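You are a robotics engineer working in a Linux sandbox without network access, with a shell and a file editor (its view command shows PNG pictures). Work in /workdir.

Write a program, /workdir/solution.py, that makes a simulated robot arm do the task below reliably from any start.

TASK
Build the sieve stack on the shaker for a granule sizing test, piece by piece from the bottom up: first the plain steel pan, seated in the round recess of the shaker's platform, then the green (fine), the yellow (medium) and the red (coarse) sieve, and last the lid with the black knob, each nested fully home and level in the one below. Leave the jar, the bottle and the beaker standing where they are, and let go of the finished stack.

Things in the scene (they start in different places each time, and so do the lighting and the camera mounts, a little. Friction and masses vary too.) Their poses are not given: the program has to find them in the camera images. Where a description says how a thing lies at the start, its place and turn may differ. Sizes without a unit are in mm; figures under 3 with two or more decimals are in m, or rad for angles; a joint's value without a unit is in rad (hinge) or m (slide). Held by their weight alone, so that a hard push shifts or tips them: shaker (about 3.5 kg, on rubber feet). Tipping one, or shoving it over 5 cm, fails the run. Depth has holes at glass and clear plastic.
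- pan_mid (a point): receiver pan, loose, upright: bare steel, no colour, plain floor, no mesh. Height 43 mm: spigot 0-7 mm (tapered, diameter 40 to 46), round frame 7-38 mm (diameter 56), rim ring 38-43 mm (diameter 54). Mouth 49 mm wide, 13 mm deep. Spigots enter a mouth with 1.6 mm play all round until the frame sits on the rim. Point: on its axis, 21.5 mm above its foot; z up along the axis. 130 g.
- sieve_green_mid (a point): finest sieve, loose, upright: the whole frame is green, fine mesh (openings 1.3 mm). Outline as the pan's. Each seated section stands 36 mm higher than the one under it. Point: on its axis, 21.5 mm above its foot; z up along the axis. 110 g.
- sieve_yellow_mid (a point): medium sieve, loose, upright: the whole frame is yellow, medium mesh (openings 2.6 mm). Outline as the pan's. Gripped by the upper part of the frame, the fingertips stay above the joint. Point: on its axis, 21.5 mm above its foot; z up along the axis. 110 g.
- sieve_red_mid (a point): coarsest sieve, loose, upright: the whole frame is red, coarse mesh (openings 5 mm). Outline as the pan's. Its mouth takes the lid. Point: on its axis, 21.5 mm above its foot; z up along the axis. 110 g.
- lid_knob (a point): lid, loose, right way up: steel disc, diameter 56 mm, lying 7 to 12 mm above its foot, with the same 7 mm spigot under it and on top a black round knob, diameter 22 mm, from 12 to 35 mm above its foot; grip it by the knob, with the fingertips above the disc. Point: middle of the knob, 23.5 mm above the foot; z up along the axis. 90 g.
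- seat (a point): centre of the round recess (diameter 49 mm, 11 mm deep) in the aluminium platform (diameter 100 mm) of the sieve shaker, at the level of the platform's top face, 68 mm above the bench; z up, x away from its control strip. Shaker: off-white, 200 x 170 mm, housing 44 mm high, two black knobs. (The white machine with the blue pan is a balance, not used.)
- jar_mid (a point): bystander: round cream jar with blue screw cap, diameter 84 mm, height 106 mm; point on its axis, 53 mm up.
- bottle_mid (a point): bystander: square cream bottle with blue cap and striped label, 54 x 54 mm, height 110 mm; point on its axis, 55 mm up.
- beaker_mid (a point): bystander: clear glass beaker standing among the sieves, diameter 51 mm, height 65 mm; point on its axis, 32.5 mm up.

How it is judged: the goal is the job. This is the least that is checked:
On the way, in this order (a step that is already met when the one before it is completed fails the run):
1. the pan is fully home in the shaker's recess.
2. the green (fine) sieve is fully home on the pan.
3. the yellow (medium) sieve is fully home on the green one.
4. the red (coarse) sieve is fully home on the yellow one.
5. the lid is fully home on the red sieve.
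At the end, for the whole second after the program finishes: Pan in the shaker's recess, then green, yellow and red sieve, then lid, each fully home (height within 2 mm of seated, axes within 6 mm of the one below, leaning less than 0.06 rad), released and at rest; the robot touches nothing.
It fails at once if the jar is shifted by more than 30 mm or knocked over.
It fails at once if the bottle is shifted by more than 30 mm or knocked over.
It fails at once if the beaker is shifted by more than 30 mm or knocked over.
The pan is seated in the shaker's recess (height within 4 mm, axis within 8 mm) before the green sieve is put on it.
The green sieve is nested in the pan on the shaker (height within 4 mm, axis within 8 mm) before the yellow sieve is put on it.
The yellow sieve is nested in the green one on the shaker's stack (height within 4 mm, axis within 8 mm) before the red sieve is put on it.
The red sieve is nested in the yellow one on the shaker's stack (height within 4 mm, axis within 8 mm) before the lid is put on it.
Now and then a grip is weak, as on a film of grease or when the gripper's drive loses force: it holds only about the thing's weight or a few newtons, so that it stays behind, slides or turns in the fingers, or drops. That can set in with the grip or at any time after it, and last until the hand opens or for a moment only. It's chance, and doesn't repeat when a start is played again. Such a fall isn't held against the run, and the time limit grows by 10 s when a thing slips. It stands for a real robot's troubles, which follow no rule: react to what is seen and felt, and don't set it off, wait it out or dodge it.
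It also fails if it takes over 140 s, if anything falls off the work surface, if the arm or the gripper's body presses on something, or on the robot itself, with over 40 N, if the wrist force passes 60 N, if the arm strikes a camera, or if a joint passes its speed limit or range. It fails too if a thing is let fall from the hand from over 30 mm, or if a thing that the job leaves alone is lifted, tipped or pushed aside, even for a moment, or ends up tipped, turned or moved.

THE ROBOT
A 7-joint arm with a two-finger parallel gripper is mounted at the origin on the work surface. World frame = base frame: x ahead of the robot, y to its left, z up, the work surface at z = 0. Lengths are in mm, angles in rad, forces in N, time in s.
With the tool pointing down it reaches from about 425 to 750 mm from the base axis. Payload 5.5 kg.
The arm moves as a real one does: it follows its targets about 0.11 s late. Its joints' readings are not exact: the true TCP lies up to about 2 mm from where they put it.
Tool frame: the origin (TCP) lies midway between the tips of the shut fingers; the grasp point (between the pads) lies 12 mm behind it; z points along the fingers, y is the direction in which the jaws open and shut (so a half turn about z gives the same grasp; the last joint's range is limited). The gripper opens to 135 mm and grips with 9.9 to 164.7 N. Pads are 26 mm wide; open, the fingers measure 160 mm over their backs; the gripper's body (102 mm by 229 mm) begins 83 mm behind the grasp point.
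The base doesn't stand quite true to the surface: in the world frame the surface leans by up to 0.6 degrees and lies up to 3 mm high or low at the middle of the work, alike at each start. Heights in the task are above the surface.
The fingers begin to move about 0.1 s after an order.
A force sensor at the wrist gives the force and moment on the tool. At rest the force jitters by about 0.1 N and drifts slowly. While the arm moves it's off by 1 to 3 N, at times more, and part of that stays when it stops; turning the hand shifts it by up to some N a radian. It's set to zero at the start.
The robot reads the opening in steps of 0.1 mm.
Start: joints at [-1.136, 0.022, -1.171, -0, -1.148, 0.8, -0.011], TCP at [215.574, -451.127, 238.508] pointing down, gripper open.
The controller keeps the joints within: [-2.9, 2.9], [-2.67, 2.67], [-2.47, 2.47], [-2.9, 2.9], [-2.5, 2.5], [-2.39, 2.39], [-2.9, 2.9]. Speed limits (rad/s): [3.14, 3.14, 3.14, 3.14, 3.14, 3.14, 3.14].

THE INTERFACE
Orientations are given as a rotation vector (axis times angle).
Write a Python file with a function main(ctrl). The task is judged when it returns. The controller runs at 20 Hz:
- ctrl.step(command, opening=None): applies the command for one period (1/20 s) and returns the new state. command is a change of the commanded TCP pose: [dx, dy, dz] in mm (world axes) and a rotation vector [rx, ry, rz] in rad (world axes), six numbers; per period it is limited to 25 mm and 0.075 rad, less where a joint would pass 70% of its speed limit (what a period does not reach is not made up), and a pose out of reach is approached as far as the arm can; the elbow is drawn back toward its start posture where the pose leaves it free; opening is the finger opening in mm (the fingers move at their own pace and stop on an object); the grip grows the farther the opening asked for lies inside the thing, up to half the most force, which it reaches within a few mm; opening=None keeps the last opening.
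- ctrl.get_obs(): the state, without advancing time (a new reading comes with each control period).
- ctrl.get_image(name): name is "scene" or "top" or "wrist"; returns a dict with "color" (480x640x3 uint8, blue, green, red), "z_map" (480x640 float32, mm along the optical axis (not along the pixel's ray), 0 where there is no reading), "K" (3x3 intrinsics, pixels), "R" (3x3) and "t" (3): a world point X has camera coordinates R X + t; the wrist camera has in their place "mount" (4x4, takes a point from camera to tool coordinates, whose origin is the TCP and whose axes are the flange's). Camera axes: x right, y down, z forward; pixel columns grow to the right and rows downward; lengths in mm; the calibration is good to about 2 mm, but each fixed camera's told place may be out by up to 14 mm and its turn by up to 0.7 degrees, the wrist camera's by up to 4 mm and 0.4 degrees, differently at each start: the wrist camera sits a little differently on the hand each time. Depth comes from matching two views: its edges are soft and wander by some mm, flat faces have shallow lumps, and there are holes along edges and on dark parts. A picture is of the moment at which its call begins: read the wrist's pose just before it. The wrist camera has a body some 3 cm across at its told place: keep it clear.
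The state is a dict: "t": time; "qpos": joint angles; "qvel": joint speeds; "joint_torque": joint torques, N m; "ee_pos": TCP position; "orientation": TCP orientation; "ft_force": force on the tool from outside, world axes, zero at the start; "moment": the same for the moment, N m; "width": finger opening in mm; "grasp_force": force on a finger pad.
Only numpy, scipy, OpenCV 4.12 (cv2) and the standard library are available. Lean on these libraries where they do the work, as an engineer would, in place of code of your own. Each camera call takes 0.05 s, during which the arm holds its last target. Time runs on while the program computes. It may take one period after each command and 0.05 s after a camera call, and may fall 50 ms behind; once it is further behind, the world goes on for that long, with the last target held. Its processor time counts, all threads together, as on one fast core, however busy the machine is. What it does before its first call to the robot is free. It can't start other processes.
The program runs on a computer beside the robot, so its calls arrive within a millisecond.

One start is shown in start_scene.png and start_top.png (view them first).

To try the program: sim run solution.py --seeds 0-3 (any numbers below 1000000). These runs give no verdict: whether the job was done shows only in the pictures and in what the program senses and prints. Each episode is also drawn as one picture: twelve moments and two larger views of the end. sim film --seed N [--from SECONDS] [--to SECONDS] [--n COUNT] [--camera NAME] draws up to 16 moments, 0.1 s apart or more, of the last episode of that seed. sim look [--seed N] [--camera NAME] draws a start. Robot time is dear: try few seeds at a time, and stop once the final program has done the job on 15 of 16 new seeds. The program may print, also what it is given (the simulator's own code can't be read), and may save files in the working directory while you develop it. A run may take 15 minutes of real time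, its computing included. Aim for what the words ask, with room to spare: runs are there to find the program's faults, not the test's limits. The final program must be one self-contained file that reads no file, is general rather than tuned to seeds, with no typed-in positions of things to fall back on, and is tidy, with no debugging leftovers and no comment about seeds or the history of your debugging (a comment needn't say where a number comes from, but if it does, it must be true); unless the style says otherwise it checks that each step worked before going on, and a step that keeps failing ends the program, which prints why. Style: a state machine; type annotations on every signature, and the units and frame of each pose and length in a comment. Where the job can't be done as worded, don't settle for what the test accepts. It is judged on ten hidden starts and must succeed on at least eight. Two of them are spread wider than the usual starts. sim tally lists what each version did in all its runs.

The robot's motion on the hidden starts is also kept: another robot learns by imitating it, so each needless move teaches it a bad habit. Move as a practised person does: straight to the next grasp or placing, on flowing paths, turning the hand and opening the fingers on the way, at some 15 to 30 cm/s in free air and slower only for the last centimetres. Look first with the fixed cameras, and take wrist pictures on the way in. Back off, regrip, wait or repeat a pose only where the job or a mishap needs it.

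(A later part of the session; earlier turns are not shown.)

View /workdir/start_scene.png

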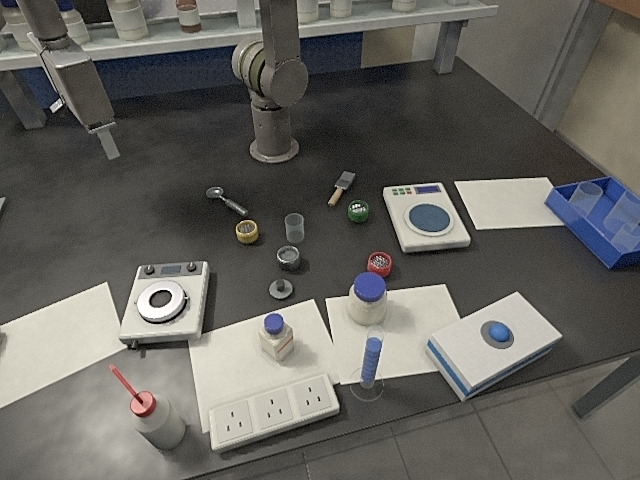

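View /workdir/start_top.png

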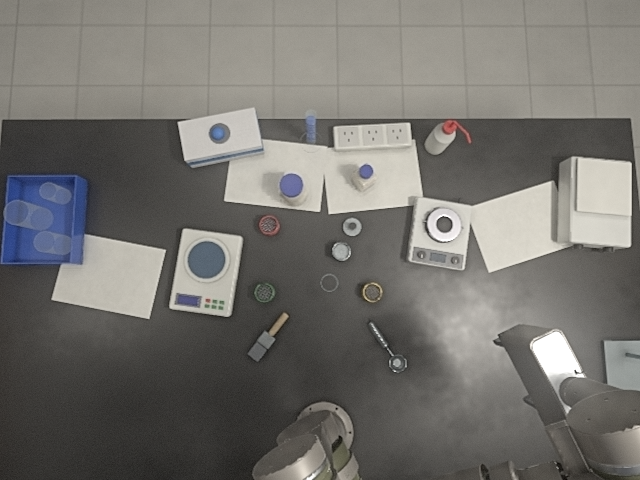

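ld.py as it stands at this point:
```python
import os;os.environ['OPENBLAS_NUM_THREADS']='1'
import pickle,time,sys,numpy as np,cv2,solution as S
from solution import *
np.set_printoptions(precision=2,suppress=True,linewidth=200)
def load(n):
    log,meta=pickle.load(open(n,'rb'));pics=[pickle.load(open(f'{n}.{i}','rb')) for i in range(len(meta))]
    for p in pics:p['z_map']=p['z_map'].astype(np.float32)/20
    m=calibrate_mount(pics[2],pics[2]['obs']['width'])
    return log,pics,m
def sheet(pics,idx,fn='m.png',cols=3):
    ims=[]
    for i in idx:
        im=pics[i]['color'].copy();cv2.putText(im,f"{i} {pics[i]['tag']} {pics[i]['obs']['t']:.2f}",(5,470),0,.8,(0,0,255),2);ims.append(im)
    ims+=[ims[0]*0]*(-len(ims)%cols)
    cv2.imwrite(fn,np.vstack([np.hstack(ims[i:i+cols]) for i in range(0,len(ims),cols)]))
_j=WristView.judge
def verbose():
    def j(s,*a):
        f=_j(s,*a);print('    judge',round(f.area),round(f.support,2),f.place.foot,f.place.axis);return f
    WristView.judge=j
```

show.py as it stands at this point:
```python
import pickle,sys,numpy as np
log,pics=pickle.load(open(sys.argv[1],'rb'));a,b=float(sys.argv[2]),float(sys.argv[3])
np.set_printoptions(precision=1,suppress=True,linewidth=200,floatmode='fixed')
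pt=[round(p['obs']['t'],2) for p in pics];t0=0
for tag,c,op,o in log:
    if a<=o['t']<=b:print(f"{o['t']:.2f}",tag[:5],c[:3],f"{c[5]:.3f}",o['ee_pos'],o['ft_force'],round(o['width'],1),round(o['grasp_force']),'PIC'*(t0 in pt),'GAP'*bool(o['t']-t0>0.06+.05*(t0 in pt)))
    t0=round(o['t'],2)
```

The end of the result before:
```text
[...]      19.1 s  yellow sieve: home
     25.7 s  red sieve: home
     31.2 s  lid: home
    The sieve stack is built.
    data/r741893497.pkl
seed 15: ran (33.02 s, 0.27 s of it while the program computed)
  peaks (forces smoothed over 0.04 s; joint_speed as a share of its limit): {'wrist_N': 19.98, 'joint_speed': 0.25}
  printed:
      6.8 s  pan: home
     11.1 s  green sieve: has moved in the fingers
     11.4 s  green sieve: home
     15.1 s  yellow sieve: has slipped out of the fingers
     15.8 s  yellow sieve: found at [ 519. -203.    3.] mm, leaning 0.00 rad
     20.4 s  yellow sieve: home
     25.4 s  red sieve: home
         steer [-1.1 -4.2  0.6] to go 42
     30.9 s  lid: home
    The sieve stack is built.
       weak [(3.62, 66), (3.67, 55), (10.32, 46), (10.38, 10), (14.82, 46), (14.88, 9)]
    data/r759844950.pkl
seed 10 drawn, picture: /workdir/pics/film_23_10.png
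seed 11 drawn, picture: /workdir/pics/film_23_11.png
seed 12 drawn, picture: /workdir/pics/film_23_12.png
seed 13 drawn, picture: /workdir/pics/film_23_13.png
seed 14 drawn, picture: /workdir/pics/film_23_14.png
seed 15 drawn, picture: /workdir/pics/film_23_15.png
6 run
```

```bash
cd /workdir; cat > t5.py <<'E'
from ld import *
log,pics,m=load('data/r694694515.pkl');print((pics[2]['mount']-m)[:3,3])
b=Bench(fixed_view(pics[0]),fixed_view(pics[1]));print([p.place.foot for p in b.pieces],b.platform.foot)
snap=S.snap_to_edges;last=[]
def sn(v,s,p,k):
    q=snap(v,s,p,k);last.append(q.foot-p.foot);return q
S.snap_to_edges=sn
for p in b.pieces+[Piece('plat',PLATFORM,None,Placement(b.platform.foot+[14,4,3],UP))]:
  for i,im in enumerate(pics):
    if i<2:continue
    v=WristView(im,im['obs'],m);last.clear()
    f=v.measure(p.shape,p.place) if p.name=='plat' else v.find_standing(p.shape,p.place)
    if f and (p.name!='plat' or i<10):print(p.name,i,im['tag'],round(im['obs']['t'],2),v.tcp,f.place.foot-p.place.foot,f.place.at(43),f.place.axis*57.3,round(f.area),round(f.support,2),*last)
sheet(pics,[0,3,4,5,6,7,8,9,10])
E
python3 t5.py; python3 show.py data/r694694515.pkl 5 6.6;python3 show.py data/r694694515.pkl 14.3 15.7
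```

View /workdir/m.png

```text
[-1.5   2.27 -0.19]
[array([486., -12.,   0.]), array([408., -54.,   0.]), array([ 441., -165.,    0.]), array([537., 258.,   0.]), array([570., -51.,   0.])] [369. 333.  25.]
pan 3 reach 2.11 [ 426.45 -133.79  155.01] [7.7  6.27 2.51] [493.63  -6.4   45.51] [-0.1  -0.9  57.29] 2965 0.92 [-0.32  1.2   0.02]
green sieve 3 reach 2.11 [ 426.45 -133.79  155.01] [15.87  0.02  2.92] [423.88 -54.16  45.92] [ 0.02 -0.24 57.3 ] 2722 0.9 [ 2.1  -0.91 -0.  ]
green sieve 10 reach 11.41 [412.59 -19.91 123.52] [14.41  0.25  2.56] [422.12 -53.66  45.56] [-0.38  0.12 57.3 ] 2519 0.92 [ 0.   0.3 -0. ]
yellow sieve 3 reach 2.11 [ 426.45 -133.79  155.01] [13.05  4.78  2.55] [ 453.82 -159.6    45.55] [-0.31  0.83 57.29] 2701 0.91 [-0.3  0.  -0. ]
yellow sieve 10 reach 11.41 [412.59 -19.91 123.52] [14.36  5.48  2.32] [ 454.76 -160.22   45.31] [-0.81 -0.94 57.29] 1450 0.89 [-0.3  -0.3  -0.01]
yellow sieve 13 reach 17.81 [ 442.57 -128.66  122.86] [13.39  5.76  2.51] [ 453.93 -159.71   45.51] [-0.61 -0.63 57.29] 2521 0.92 [0.59 1.21 0.02]
red sieve 16 reach 23.51 [483.75 290.11 154.1 ] [15.52 -3.45  2.5 ] [553.04 254.35  45.49] [ 0.7  -0.28 57.3 ] 2763 0.93 [-0.6   0.3   0.01]
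lid 19 reach 29.46 [572.72 -38.18 101.86] [10.84 -1.62  1.89] [580.42 -52.57  44.89] [-0.56  0.07 57.3 ] 1895 0.88 [-1.2   0.   -0.01]
plat 4 carry 4.76 [424.7  201.92 134.96] [ 3.29 -5.48  0.39] [386.26 331.32  71.39] [-0.04 -0.26 57.3 ] 12405 0.82 [-0.01  1.71  0.01] [ 0.61 -2.1  -0.01]
plat 5 carry 5.31 [386.03 323.71 147.41] [ 3.46 -4.11  0.05] [386.36 332.77  71.05] [-0.14 -0.16 57.3 ] 7609 0.72 [ 1.72 -3.42 -0.01] [2.1  0.01 0.  ]
plat 6 seat 6.11 [384.07 336.72  91.21] [13.58  2.1  -0.1 ] [396.47 339.13  70.9 ] [-0.15  0.03 57.3 ] 5847 0.7 [12.    3.42  0.03] [ 2.1  -0.    0.01]
plat 7 seat 7.46 [454.53 318.19 154.31] [ 4.68 -5.61 -0.14] [387.69 331.28  70.86] [ 0.01 -0.15 57.3 ] 11965 0.75 [ 1.71 -3.43 -0.01] [ 0.9 -0.  -0. ]
plat 8 carry 8.16 [392.88 328.59 149.55] [ 4.09 -5.21 -0.  ] [386.96 331.78  71.  ] [-0.18 -0.01 57.3 ] 8047 0.72 [ 3.43 -6.86  0.01] [0.6 2.1 0. ]
plat 9 release 9.61 [386.4  330.99  84.8 ] [ 8.13 -1.87 -0.04] [391.   335.04  70.96] [-0.18 -0.13 57.3 ] 6219 0.7 [ 6.86 -3.41  0.01] [1.8  2.1  0.01]
5.01 carry [-3.6 12.9  1.9] 0.000 [405.0 252.5 146.8] [ 1.4 -1.4 -1.0] 54.7 82  
5.06 carry [-3.5 12.9  1.2] 0.000 [401.4 265.0 149.1] [ 0.8 -0.9  0.3] 54.7 82  
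5.11 carry [-3.4 12.9  0.2] 0.000 [398.1 277.9 151.0] [1.0 0.7 0.4] 54.7 82  
5.16 carry [-3.2 12.2 -1.4] 0.000 [394.7 290.8 152.2] [2.0 1.0 0.0] 54.7 82  
5.21 carry [-2.4  9.7 -3.3] 0.000 [391.4 303.4 152.2] [ 1.2  1.9 -0.4] 54.7 82  
5.26 carry [-1.4  6.5 -5.2] 0.000 [388.6 314.8 150.7] [1.4 1.4 1.3] 54.7 82  
5.31 carry [-0.4  3.2 -7.0] 0.000 [386.0 323.7 147.4] [1.5 3.2 0.9] 54.7 82  
5.41 carry [ 0.1  0.5 -7.8] 0.000 [383.2 332.6 140.2] [1.3 1.1 0.6] 54.7 82 PIC 
5.46 carry [-0.2 -0.0 -5.8] 0.000 [384.2 334.9 136.1] [2.0 0.7 0.4] 54.7 82  
5.51 carry [-0.5  0.1 -5.3] 0.000 [385.0 336.1 129.9] [ 2.9  1.5 -0.7] 54.7 82  
5.56 carry [-0.4  0.0 -5.3] 0.000 [385.0 336.4 123.1] [ 2.4  0.8 -0.9] 54.7 82  
5.61 carry [-0.2  0.0 -5.4] 0.000 [384.5 336.2 116.5] [ 1.4  0.3 -0.7] 54.7 82  
5.66 carry [ 0.0  0.0 -4.3] 0.000 [384.1 336.1 110.3] [ 2.0  0.5 -2.0] 54.7 82  
5.71 carry [ 0.0  0.0 -2.2] 0.000 [383.9 336.0 104.6] [ 1.5 -0.4 -2.3] 54.7 82  
5.76 seat [-0.0  0.1 -1.0] 0.000 [383.8 336.0 100.3] [ 2.2 -0.6 -2.1] 54.7 82  
5.81 seat [-0.0  0.1 -1.0] 0.000 [383.7 336.0  97.5] [ 2.0 -0.3 -1.6] 54.7 82  
5.86 seat [ 0.0  0.1 -1.0] 0.000 [383.7 336.1  95.9] [ 2.3 -0.3 -0.9] 54.7 82  
5.91 seat [ 0.0  0.1 -1.0] 0.000 [383.8 336.2  94.7] [ 2.5  0.4 -0.8] 54.7 82  
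5.96 seat [ 0.0  0.0 -1.0] 0.000 [383.8 336.4  93.6] [ 2.3  0.1 -0.7] 54.7 82  
6.01 seat [-0.0  0.0 -1.0] 0.000 [383.9 336.5  92.5] [ 2.3  0.4 -0.7] 54.7 82  
6.06 seat [-0.0  0.0 -1.0] 0.000 [384.0 336.6  91.6] [ 2.5 -1.2  7.5] 54.7 82  
6.11 seat [0.0 0.0 2.9] 0.000 [384.1 336.7  91.2] [ 1.9 -3.1 12.8] 54.7 82  
6.21 seat [0.0 0.0 1.7] 0.000 [384.1 336.7  91.2] [ 1.5 -2.8 11.7] 54.7 82 PIC 
6.26 seat [0.0 0.0 0.9] 0.000 [384.1 336.7  91.2] [ 1.5 -2.9 11.8] 54.7 82  
6.31 seat [0.0 0.0 0.3] 0.000 [384.1 336.7  91.2] [ 1.5 -3.0 11.7] 54.7 82  
6.36 seat [0.0 0.0 0.0] 0.000 [384.1 336.7  91.2] [ 1.5 -2.9 11.7] 54.7 82  
6.41 seat [0.0 0.0 0.0] 0.000 [384.1 336.7  91.2] [ 1.5 -2.9 11.9] 54.7 82  
6.46 seat [0.0 0.0 0.0] 0.000 [384.1 336.7  91.2] [ 1.5 -2.9 11.7] 54.7 82  
6.51 seat [0.0 0.0 1.4] 0.000 [384.1 336.7  91.2] [ 1.4 -2.7 11.7] 54.7 82  
6.56 seat [0.0 0.0 2.9] 0.000 [384.1 336.8  91.3] [-0.4 -3.8  6.6] 54.7 82  
14.31 carry [-0.5  2.7 -6.9] 0.000 [389.0 321.8 170.6] [ 2.0  1.8 -1.7] 54.7 82 PIC 
14.36 carry [-0.0  0.2 -6.0] 0.000 [388.0 324.8 168.2] [ 1.6  2.0 -0.2] 54.7 82  
14.41 carry [ 0.1 -0.1 -5.5] 0.000 [387.8 327.0 164.5] [1.0 0.7 1.0] 54.7 82  
14.46 carry [ 0.0 -0.1 -5.5] 0.000 [388.4 328.7 158.7] [2.3 1.2 0.1] 54.7 82  
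14.51 carry [ 0.0 -0.0 -5.5] 0.000 [388.8 329.5 152.3] [ 2.6  0.1 -0.5] 54.7 82  
14.56 carry [ 0.0  0.0 -4.3] 0.000 [388.7 329.7 145.9] [ 2.3 -0.6 -0.9] 54.7 82  
14.61 carry [ 0.0  0.0 -2.2] 0.000 [388.5 329.8 139.9] [ 2.2  1.5 -1.5] 54.7 82  
14.66 seat [-0.1  0.1 -1.0] 0.000 [388.3 329.8 135.4] [ 1.8  0.6 -1.7] 54.7 82  
14.71 seat [-0.0  0.1 -1.0] 0.000 [388.1 329.9 132.5] [ 1.9  0.7 -0.9] 54.7 82  
14.76 seat [-0.0  0.1 -1.0] 0.000 [388.0 330.1 130.7] [ 1.9  0.7 -0.6] 54.7 82  
14.81 seat [ 0.0  0.1 -1.0] 0.000 [388.0 330.4 129.4] [ 2.0  0.8 -0.5] 54.7 82  
14.86 seat [ 0.0  0.1 -1.0] 0.000 [388.1 330.6 128.3] [ 2.0  0.9 -0.2] 54.7 82  
14.91 seat [ 0.0  0.0 -1.0] 0.000 [388.1 330.8 127.2] [ 2.0  0.9 -0.6] 54.7 82  
14.96 seat [-0.0  0.0 -1.0] 0.000 [388.1 330.9 126.1] [ 2.4  0.7 -0.2] 54.7 82  
15.01 seat [-0.0 -0.0 -1.0] 0.000 [388.1 330.9 125.0] [ 1.9  0.3 -0.3] 54.7 82  
15.06 seat [ 0.0 -0.0 -1.0] 0.000 [388.0 330.9 123.9] [ 1.8  0.6 -0.4] 54.7 82  
15.11 seat [ 0.0 -0.0 -1.0] 0.000 [388.0 331.0 122.9] [ 2.1  0.4 -0.4] 54.7 82  
15.16 seat [ 0.0 -0.0 -0.6] 0.000 [388.0 330.9 121.8] [ 1.9  0.5 -0.3] 54.7 82  
15.21 seat [ 0.0 -0.0 -0.6] 0.000 [388.0 330.9 120.9] [ 1.7  0.6 -0.8] 54.7 82  
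15.26 seat [ 0.0 -0.0 -0.6] 0.000 [388.1 331.0 120.5] [ 0.2 -1.3 13.1] 54.7 82  
15.31 seat [0.0 0.0 2.1] 0.000 [388.1 331.0 120.5] [ 0.3 -1.5 17.2] 54.7 82  
15.36 relea [0.0 0.0 0.0] 0.000 [388.1 331.0 120.5] [ 0.1 -1.7 17.0] 54.7 82  
15.41 relea [0.0 0.0 0.0] 0.000 [388.1 331.0 120.5] [ 0.3 -1.6 17.1] 54.7 82  
15.46 relea [0.0 0.0 0.0] 0.000 [388.0 330.9 120.3] [-0.2 -1.1 -0.8] 59.0 0  
15.51 relea [0.0 0.0 0.0] 0.000 [388.0 330.9 120.3] [ 1.5  0.0 -1.0] 66.9 0  
15.56 relea [0.0 0.0 0.0] 0.000 [388.0 330.9 120.3] [ 1.6  0.0 -0.5] 70.8 0  
15.66 reach [0.0 0.0 1.5] 0.000 [388.0 331.0 120.4] [2.2 0.5 0.1] 72.7 0 PIC
```

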